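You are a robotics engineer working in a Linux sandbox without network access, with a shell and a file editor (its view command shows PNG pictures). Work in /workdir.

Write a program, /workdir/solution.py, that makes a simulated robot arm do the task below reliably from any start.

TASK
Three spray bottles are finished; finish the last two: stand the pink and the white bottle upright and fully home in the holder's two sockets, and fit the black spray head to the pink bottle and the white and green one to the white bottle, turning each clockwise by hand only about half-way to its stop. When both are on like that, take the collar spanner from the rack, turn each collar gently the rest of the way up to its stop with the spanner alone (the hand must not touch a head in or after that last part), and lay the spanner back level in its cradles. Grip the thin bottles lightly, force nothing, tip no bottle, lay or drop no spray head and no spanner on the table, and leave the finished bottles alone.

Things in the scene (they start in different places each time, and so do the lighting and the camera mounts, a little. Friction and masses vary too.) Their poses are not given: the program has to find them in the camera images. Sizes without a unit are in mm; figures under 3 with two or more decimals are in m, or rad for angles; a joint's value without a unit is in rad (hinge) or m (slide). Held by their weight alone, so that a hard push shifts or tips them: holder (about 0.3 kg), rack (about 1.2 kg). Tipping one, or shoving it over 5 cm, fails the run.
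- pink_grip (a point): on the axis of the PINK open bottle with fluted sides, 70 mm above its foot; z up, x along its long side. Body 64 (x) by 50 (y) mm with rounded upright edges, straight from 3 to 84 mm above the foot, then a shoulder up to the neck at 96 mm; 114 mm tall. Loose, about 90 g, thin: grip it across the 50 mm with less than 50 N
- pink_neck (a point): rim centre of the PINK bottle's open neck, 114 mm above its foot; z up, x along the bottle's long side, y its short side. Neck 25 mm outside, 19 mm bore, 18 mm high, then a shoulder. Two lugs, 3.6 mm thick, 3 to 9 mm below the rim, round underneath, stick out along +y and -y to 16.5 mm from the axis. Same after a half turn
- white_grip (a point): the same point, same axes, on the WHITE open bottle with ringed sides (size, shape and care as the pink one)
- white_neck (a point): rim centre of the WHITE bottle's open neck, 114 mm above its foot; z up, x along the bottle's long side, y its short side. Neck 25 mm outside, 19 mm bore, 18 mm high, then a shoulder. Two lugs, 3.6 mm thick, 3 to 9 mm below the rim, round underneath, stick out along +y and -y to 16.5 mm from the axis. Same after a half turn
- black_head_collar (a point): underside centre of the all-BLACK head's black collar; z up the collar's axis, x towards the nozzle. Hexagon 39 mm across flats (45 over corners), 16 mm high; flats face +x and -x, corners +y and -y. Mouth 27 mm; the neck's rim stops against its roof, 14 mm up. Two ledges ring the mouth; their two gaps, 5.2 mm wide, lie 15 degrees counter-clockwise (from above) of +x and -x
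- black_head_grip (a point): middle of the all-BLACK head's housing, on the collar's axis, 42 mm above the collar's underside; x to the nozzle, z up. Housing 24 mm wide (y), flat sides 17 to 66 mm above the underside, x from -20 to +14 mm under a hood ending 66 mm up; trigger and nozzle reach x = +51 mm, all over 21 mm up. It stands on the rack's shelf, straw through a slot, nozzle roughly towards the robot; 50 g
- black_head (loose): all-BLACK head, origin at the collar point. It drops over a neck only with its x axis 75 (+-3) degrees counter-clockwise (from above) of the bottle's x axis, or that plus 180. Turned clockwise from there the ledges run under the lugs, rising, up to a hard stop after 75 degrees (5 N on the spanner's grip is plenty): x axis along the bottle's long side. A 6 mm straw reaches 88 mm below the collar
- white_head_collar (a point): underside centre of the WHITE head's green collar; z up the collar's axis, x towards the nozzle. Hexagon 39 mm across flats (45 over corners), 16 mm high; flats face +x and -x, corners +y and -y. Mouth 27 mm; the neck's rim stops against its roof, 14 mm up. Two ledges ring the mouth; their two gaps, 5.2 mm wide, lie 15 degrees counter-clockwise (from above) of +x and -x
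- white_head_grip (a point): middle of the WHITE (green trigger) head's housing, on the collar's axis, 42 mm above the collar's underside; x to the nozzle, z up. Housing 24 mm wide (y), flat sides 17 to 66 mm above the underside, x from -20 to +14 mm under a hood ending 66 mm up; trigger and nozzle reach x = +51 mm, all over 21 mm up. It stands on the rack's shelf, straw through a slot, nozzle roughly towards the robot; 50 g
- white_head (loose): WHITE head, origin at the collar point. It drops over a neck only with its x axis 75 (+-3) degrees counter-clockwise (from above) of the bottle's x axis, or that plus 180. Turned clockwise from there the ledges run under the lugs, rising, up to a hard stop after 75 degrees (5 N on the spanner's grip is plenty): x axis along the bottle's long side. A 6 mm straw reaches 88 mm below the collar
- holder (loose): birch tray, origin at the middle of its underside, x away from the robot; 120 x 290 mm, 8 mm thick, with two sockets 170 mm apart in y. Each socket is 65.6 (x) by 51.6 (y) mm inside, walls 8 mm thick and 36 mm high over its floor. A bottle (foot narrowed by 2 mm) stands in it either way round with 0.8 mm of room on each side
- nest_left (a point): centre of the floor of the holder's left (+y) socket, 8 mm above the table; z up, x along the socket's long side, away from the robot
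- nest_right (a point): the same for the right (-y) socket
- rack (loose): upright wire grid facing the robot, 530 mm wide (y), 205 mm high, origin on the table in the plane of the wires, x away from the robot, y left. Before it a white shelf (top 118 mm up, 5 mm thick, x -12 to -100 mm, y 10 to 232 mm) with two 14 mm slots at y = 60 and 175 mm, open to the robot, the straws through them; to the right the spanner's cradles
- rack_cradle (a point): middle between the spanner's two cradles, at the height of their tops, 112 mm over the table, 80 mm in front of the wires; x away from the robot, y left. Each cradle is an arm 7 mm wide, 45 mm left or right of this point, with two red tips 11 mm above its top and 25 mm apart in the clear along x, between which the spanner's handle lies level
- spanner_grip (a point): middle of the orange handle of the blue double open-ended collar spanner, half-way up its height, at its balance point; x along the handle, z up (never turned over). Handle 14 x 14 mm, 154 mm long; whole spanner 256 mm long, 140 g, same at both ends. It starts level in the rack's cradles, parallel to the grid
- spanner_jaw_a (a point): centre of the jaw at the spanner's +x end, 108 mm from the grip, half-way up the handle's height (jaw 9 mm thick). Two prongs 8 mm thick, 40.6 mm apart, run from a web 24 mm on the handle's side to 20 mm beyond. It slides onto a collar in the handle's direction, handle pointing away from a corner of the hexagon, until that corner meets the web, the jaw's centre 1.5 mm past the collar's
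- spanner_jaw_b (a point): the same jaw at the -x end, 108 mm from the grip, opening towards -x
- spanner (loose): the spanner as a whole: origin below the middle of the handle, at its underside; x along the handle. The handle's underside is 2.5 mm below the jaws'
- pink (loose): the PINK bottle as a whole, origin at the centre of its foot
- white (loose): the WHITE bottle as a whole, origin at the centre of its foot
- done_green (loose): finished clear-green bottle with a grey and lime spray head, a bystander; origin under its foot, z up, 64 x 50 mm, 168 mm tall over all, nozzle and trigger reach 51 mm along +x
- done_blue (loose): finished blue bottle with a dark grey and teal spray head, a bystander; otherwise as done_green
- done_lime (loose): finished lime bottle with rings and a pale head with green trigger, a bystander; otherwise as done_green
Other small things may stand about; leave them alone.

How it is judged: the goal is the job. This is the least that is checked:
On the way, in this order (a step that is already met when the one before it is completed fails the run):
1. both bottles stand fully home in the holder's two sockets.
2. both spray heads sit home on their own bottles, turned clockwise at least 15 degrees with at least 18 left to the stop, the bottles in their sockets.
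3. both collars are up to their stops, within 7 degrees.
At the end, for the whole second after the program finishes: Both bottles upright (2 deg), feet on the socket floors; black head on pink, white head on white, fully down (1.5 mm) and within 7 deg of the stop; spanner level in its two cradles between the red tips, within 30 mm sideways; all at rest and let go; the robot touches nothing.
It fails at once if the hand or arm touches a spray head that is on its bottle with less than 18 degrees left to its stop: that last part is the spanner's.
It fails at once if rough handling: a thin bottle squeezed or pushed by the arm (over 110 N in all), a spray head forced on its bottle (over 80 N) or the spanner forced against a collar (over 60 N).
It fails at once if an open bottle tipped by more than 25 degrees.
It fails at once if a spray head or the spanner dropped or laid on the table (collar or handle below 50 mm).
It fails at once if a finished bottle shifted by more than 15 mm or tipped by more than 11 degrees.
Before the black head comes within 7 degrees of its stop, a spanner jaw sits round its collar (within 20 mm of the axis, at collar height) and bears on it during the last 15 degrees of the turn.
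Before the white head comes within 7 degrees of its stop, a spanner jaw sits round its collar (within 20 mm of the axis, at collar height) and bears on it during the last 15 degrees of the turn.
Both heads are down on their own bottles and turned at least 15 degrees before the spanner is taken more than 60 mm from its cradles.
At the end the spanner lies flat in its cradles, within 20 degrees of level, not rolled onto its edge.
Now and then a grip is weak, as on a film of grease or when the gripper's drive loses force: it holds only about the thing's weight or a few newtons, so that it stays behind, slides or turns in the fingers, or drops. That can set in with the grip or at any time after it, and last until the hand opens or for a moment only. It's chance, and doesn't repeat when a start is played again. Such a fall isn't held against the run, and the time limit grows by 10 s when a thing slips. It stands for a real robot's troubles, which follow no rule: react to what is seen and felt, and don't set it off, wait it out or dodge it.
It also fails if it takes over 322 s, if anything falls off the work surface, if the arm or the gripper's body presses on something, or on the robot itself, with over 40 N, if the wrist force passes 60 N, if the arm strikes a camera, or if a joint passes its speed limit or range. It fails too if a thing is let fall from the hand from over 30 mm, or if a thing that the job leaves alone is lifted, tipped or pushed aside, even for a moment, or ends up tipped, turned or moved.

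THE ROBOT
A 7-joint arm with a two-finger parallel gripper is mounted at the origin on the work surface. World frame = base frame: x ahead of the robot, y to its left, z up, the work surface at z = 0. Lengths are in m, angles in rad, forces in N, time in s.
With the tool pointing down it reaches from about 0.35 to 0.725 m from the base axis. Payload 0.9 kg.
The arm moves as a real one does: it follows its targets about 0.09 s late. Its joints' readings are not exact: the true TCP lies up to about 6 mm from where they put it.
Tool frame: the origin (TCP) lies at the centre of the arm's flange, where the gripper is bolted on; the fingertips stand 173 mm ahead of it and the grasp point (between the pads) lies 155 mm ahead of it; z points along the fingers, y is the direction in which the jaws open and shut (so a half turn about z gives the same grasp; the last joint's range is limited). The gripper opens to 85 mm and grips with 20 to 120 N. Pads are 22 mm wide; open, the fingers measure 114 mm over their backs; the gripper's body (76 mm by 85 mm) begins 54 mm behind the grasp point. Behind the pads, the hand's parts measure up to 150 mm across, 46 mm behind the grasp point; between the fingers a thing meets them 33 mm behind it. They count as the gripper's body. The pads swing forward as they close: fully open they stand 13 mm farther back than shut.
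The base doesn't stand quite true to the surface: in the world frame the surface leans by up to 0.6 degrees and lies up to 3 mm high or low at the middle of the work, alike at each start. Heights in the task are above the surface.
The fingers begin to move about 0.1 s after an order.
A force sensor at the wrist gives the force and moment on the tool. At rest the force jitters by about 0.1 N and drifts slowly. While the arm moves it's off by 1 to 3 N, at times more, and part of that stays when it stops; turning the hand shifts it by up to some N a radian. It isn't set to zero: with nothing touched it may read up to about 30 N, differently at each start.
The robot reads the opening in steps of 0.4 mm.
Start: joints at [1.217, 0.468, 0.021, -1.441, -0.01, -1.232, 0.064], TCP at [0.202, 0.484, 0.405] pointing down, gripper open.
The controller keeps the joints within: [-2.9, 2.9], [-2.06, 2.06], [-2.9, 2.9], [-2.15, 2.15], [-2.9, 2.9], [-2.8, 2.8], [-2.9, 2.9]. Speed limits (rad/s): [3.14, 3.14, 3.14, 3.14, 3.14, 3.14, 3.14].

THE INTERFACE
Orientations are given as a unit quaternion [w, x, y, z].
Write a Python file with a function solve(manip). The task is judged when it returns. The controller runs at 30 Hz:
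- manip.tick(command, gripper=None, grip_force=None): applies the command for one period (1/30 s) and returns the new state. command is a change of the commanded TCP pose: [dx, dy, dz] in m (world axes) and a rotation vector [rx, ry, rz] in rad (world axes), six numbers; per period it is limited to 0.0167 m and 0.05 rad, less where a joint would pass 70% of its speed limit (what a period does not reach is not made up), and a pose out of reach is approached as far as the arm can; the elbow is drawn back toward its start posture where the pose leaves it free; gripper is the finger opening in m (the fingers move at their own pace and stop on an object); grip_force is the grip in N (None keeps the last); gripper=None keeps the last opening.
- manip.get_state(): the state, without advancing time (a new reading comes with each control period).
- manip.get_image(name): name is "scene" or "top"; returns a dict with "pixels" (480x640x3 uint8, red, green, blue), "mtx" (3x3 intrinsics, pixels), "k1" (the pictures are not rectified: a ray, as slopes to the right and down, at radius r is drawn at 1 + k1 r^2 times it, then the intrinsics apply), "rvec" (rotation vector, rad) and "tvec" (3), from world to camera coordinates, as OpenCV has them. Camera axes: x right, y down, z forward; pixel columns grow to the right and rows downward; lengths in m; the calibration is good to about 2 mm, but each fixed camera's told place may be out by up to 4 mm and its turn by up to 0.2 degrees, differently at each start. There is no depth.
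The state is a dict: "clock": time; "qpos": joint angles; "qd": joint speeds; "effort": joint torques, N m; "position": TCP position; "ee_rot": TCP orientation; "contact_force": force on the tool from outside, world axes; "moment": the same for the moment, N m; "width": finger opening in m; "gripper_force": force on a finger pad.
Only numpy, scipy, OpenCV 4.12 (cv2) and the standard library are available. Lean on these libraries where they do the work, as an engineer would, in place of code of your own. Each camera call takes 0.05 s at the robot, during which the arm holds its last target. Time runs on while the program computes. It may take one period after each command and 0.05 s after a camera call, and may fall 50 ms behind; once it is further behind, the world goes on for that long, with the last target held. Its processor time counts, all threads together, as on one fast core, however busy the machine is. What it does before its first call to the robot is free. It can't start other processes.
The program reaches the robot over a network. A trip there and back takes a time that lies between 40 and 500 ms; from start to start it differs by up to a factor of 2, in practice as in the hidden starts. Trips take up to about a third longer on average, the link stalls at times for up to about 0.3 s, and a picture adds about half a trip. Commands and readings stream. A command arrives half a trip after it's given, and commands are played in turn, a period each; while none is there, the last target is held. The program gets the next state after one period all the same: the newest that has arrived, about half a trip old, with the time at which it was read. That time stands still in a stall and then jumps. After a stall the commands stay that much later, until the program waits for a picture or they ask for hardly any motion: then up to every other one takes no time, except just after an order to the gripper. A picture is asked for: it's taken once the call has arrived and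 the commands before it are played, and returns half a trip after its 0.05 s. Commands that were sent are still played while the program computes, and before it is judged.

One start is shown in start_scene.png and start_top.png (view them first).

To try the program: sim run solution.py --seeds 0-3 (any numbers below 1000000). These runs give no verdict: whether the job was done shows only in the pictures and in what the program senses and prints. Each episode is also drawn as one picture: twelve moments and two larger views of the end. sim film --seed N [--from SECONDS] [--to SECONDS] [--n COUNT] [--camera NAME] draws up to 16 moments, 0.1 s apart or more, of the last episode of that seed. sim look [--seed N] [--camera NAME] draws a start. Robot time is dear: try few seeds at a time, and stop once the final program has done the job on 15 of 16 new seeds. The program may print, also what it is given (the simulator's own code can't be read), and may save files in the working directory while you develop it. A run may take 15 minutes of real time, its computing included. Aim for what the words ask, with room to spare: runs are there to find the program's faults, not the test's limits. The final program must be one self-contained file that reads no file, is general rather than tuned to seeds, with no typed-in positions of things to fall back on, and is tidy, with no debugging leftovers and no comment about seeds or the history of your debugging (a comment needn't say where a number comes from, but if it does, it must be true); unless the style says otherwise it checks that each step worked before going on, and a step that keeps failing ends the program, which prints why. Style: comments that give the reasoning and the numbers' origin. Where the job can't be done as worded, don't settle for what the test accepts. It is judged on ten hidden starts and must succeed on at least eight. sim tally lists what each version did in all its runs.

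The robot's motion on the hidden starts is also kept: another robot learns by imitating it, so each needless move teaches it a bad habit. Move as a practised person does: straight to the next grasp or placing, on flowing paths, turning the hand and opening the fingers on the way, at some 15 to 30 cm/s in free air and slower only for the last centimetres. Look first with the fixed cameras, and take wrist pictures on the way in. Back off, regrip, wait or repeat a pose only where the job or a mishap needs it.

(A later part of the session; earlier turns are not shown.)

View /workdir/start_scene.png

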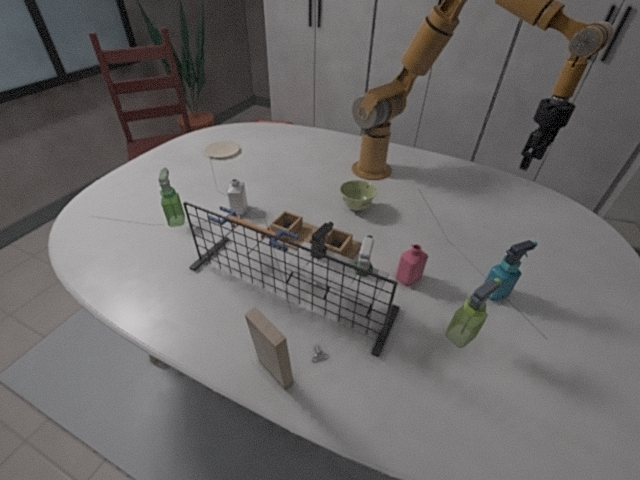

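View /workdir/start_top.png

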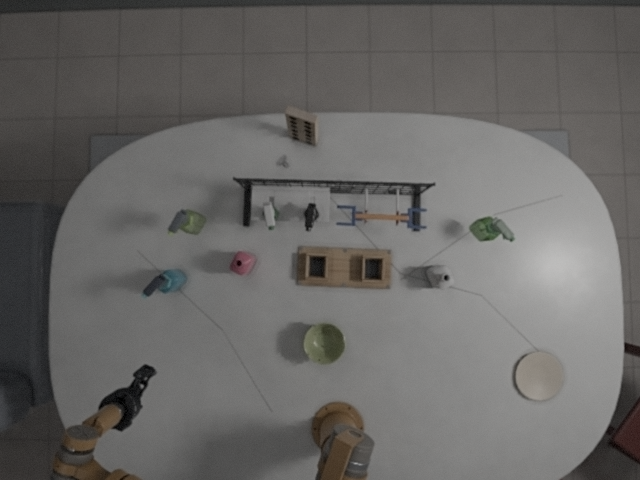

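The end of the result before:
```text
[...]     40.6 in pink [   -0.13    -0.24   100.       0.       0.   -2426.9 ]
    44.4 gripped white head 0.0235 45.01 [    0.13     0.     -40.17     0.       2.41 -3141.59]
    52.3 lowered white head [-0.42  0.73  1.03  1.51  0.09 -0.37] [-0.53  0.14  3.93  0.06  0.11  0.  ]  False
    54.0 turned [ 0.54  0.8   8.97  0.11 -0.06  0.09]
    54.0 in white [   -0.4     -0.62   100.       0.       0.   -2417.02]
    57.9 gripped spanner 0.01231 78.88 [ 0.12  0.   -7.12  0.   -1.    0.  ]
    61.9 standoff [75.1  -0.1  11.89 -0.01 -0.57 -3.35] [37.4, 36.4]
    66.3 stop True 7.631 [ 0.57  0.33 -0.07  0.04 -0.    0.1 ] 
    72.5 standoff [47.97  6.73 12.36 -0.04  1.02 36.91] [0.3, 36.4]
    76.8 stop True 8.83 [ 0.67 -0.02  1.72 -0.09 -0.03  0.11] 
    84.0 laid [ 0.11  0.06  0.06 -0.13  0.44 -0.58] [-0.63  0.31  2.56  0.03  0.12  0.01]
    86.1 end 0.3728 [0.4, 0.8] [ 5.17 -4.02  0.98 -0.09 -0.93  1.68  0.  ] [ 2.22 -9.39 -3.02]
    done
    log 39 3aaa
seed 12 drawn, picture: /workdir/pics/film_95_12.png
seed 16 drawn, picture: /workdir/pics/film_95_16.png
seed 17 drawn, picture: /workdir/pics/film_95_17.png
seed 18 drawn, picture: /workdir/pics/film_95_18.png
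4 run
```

```bash
cd /workdir && cat > inject.py <<'E'

import hashlib
PLAN={'3905':[('spanner',0.35),('white head',5.0)],'ae9f':[('pink',1.0),('spanner',1.7)],'e612':[('white',4.0),('black head',3.4)],'acb9':[('spanner',6.0)]}
_pick=Job.pick;_S={'plan':None,'at':None}
def _pk2(self,name,*a):
    _pick(self,name,*a)
    if _S['plan'] is None:_S['plan']=list(PLAN.get(hashlib.md5(np.array(_L['pics'][0][1]['tvec']).tobytes()).hexdigest()[:4],[]))
    for p in _S['plan']:
        if p[0]==name:_S['at']=self.arm.state['clock']+p[1];_S['plan'].remove(p);break
Job.pick=_pk2
_tk=_Rec.tick
def _tk2(s,c,g=None,f=None):
    t=s.m.get_state()['clock']
    if _S['at'] and t>_S['at']:
        if 'n' not in _S: _S['n']=0;note('INJECT')
        _S['n']+=1;g=g+.014
        if _S['n']>12:_S['at']=None;del _S['n']
    return _tk(s,c,g,f)
_Rec.tick=_tk2
E
cat dev.py inject.py > exp.py; sim run exp.py --seeds 19-22
```

```text
seed 19: ran (101.64 s, 3.49 s of it while the program computed)
  peaks (forces smoothed over 0.04 s; joint_speed as a share of its limit): {'wrist_N': 17.96, 'joint_speed': 0.51}
  printed:
    5.8 gripped pink 0.04961 30.02 [  0.76   0.   -68.12   0.    -3.17   0.  ]
    12.7 lowered pink [ 0.09  0.99  0.12  1.33  0.58 -1.2 ] [-0.16  0.24  3.66 -0.04 -0.01  0.01]  False
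    12.7 in left socket [ 0.29  1.59  0.    0.    0.   -1.2 ]
    17.5 gripped white 0.04998 29.13 [ -0.99   0.   -70.21   0.    -0.49   0.  ]
    21.9 lowered white [   2.39    0.37   34.5     0.59 -106.74   -0.8 ] [ 0.36  0.89 10.04  0.56  0.03  0.  ]  False
    22.6 caught [-32.43  30.11   3.48] 18.11
    27.1 lowered white [ 1.02  0.13  0.28 -0.01 -1.13 -0.59] [ 1.13  0.47  2.93  0.06 -0.2  -0.04]  False
    27.1 in right socket [ 2.32  0.02  0.    0.    0.   -0.59]
    30.8 gripped white head 0.0235 45.29 [   -0.23     0.     -42.12     0.      -0.24 -3141.59]
    35.9 INJECT
    36.4 lowered white head [ 0.13 -0.23 10.63 -0.58 -0.95 -0.52] [-0.04 -0.01  0.74 -0.01 -0.   -0.  ] weak False
    36.4 MISHAP white head: it has slipped out of the fingers
    40.0 FOUND white head [ 482.6   -58.78  107.57    0.01    0.02 4317.44]
    40.0 in white [   -0.19    -0.64   100.       0.       0.   -1880.96]
    42.4 gripped white head 0.0235 45.41 [    0.11     0.     -41.82     0.       0.87 -3141.59]
    44.0 turned [-0.21 -0.17  0.42  0.13  0.1   0.06]
    44.0 in white [   -0.05    -0.09   100.       0.       0.   -2473.01]
    47.4 gripped black head 0.0235 44.62 [    0.04     0.     -41.2      0.       1.2  -3141.59]
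    50.4 SLIP black head True 9.419 1.302 [   0.24   -0.    -40.58    0.      1.2  -180.  ]
    59.7 lowered black head [ 0.03  0.02 -1.13  0.14 -0.75 -0.44] [-0.26 -0.17  0.87  0.01  0.03  0.  ] weak False
    61.2 turned [ 0.41 -0.08  1.18  0.09 -0.    0.07]
    61.2 in pink [   -1.2     -0.7    100.       0.       0.   -2473.36]
    65.0 gripped spanner 0.01231 79 [ 0.16  0.   -7.19  0.   -1.06  0.  ]
    65.4 INJECT
    65.9 MISHAP spanner: it has slipped out of the fingers
    70.2 FOUND spanner [ 641.53 -130.88  112.23   -0.     -0.   1607.04]
    73.9 gripped spanner 0.01231 78.99 [ 0.19  0.   -7.08  0.   -0.93  0.  ]
    77.6 standoff [75.06  0.25 12.18 -0.02 -0.07  0.63] [37.0, 37.2]
    82.0 stop True 8.359 [-0.16  0.12 -0.17  0.09  0.1   0.1 ] 
    87.7 standoff [46.63  1.58 12.32 -0.1   2.14 14.68] [37.0, -1.3]
    91.8 stop True 8.309 [ 0.56 -0.78  0.46 -0.18 -0.11  0.11] 
    98.4 laid [ 0.03  0.31  0.39  0.5   0.35 -0.59] [-0.39  0.11  2.14  0.    0.05 -0.  ]
    100.1 end 0.4685 [-1.5, -0.2] [ 5.62 -4.04  1.29 -0.12 -0.8   1.64  0.02] [ 2.2  -9.2  -2.67]
    done
      WEAK at 42.66 23.9 of 45.4
      WEAK at 47.63 24.0 of 45.6
    log 44 3905
seed 20: ran (12.86 s, 1.39 s of it while the program computed)
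  peaks (forces smoothed over 0.04 s; joint_speed as a share of its limit): {'wrist_N': 2.22, 'joint_speed': 0.28}
  printed:
    5.7 gripped pink 0.04998 29.12 [ -0.36   0.   -68.34   0.    -1.38   0.  ]
    6.7 INJECT
    7.3 MISHAP pink: it has slipped out of the fingers
    stopped: pink: it has fallen and does not stand or lie where the hand can take it up again
      WEAK at 7.20 0.0 of 29.1
    log 41 ae9f
seed 21: ran (104.92 s, 3.39 s of it while the program computed)
  peaks (forces smoothed over 0.04 s; joint_speed as a share of its limit): {'wrist_N': 13.91, 'joint_speed': 0.51}
  printed:
    6.4 gripped pink 0.04961 28.96 [ -0.19   0.   -68.52   0.    -0.99   0.  ]
    14.3 lowered pink [ 0.43  0.33 -0.21  0.25 -0.43 -0.38] [ 0.33  0.34  3.59  0.   -0.   -0.02]  False
    14.3 in left socket [ 0.63  0.93  0.    0.    0.   -0.38]
    18.7 gripped white 0.04961 30.77 [ -1.03   0.   -70.33   0.     0.95   0.  ]
    22.7 INJECT
    23.1 lowered white [   1.7     0.14   34.58   -0.08 -104.79   -0.54] [ 0.01 -0.07  1.9  -0.   -0.02 -0.  ] weak False
    23.8 caught [-30.25  14.52   3.18] 2.28
    24.7 SLIP white True 29.27 6.657 [ -3.21  -0.02 -74.14   0.01   3.41  -0.  ]
    28.4 lowered white [   0.09   -0.17   30.33   -0.14 -106.19   -0.66] [-1.64  0.28  9.54  0.32  0.29  0.03]  False
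    29.1 caught [-27.18  28.65   2.9 ] 12.45
    35.9 lowered white [   0.06   -0.1    30.38   -0.27 -106.22   -0.58] [-1.54 -0.23  9.76  0.2   0.2   0.03]  False
    36.5 caught [-22.52  25.49   2.41] 13.49
    41.9 lowered white [-0.36 -0.39 -0.77 -0.27 -0.15 -0.55] [ 0.29  0.07  2.79 -0.06 -0.17 -0.01]  False
    41.9 in right socket [-0.52 -1.51  0.    0.    0.   -0.55]
    45.8 gripped white head 0.0235 45.54 [   -0.27     0.     -42.21     0.      -0.33 -3141.59]
    50.5 lowered white head [ 0.14 -0.27 14.43  0.26 -0.67 -0.44] [-0.56  0.26  2.37  0.04  0.05 -0.  ]  False
    51.1 caught [-11.16  13.05   0.02] 10.87
    54.8 lowered white head [-0.03  0.13  0.63  0.45 -0.66 -0.41] [-0.81  0.48  4.43  0.11  0.16 -0.  ]  False
    56.4 turned [ 0.29 -0.06  7.82  0.14  0.03  0.09]
    56.4 in white [    0.83     0.13   100.       0.       0.   -2443.55]
    60.1 gripped black head 0.0235 45.22 [    0.22     0.     -40.95     0.       1.79 -3141.59]
    63.5 INJECT
    64.1 MISHAP black head: it has slipped out of the fingers
    68.1 FOUND black head [ 505.84   92.03  108.7     0.     -0.   4352.83]
    68.1 in pink [   -2.33     0.86   100.       0.       0.   -1838.23]
    71.1 gripped black head 0.0235 45.36 [    0.28     0.     -41.73     0.       1.11 -3141.59]
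    72.7 turned [ 0.58 -0.22  3.9  -0.03  0.04  0.08]
    72.7 in pink [    0.17     0.18   100.       0.       0.   -2438.  ]
    76.4 gripped spanner 0.01268 79.21 [ 0.12  0.   -6.87  0.   -1.01  0.  ]
    80.3 standoff [75.14  0.16 11.89 -0.07 -1.74  0.87] [36.8, 36.8]
    84.5 stop True 7.292 [ 0.4  -0.09 -0.79  0.03  0.    0.1 ] 
    90.5 standoff [47.53  3.55 12.1  -0.09  1.99 15.88] [37.0, -0.9]
    94.7 stop True 8.343 [ 0.08 -0.37  1.02 -0.19 -0.06  0.1 ] 
    101.6 laid [-0.03  0.2   0.16  0.23  0.48 -0.45] [-0.35  0.31  2.63  0.01  0.1  -0.01]
    103.4 end 0.4675 [-0.8, -0.2] [ 5.07 -4.5   1.09  0.24 -1.13  1.69  0.02] [ 2.37 -9.15 -2.  ]
    done
    log 43 e612
seed 22: stopped at 27.61 s: the force at the wrist passed 60 N (27.61 s, 1.27 s of it while the program computed)
  peaks (forces smoothed over 0.04 s; joint_speed as a share of its limit): {'wrist_N': 60.76, 'joint_speed': 0.2}
  printed:
    5.8 gripped white 0.04998 29.27 [  0.11   0.   -68.31   0.    -1.74   0.  ]
    12.8 lowered white [ 0.98  0.39  0.26  0.27 -1.26  0.4 ] [ 0.75  0.33  2.64  0.04 -0.18  0.01]  False
    12.8 in left socket [1.18 0.99 0.   0.   0.   0.4 ]
    17.1 gripped pink 0.04961 31.98 [ -0.06   0.   -69.93   0.    -0.22   0.  ]
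    23.2 lowered pink [  -0.4    -0.14   27.5    -0.53 -103.99   -0.06] [-4.26  1.71 14.26  0.36  0.12  0.12]  False
    23.9 caught [28.59  2.49 -2.98] 17.5
    27.4 lowered pink [ -1.3    0.05  17.12   0.57 -50.54  -0.35] [-5.37  2.29 15.7   0.48  0.39  0.12]  False
    ~~~~^^^^^^^^^^^^^^^^^^^^^^^^
      File "/workdir/exp.py", line 798, in step
        self.tick(change)
        ~~~~~~~~~^^^^^^^^
      File "/workdir/exp.py", line 730, in tick
        self.record(self.manip.tick(change, self.opening, self.grip_force))
                    ~~~~~~~~~~~~~~~^^^^^^^^^^^^^^^^^^^^^^^^^^^^^^^^^^^^^^^
      File "/workdir/exp.py", line 1403, in _tk2
        return _tk(s,c,g,f)
      File "/workdir/exp.py", line 1357, in tick
        r=s.m.tick(c,g,f);_L['states'].append((np.array(c),g,r));return r
    Over: ended
    
    log 42 acb9
seed 19 drawn, picture: /workdir/pics/film_99_19.png
seed 20 drawn, picture: /workdir/pics/film_99_20.png
seed 21 drawn, picture: /workdir/pics/film_99_21.png
seed 22 drawn, picture: /workdir/pics/film_99_22.png
4 run
```

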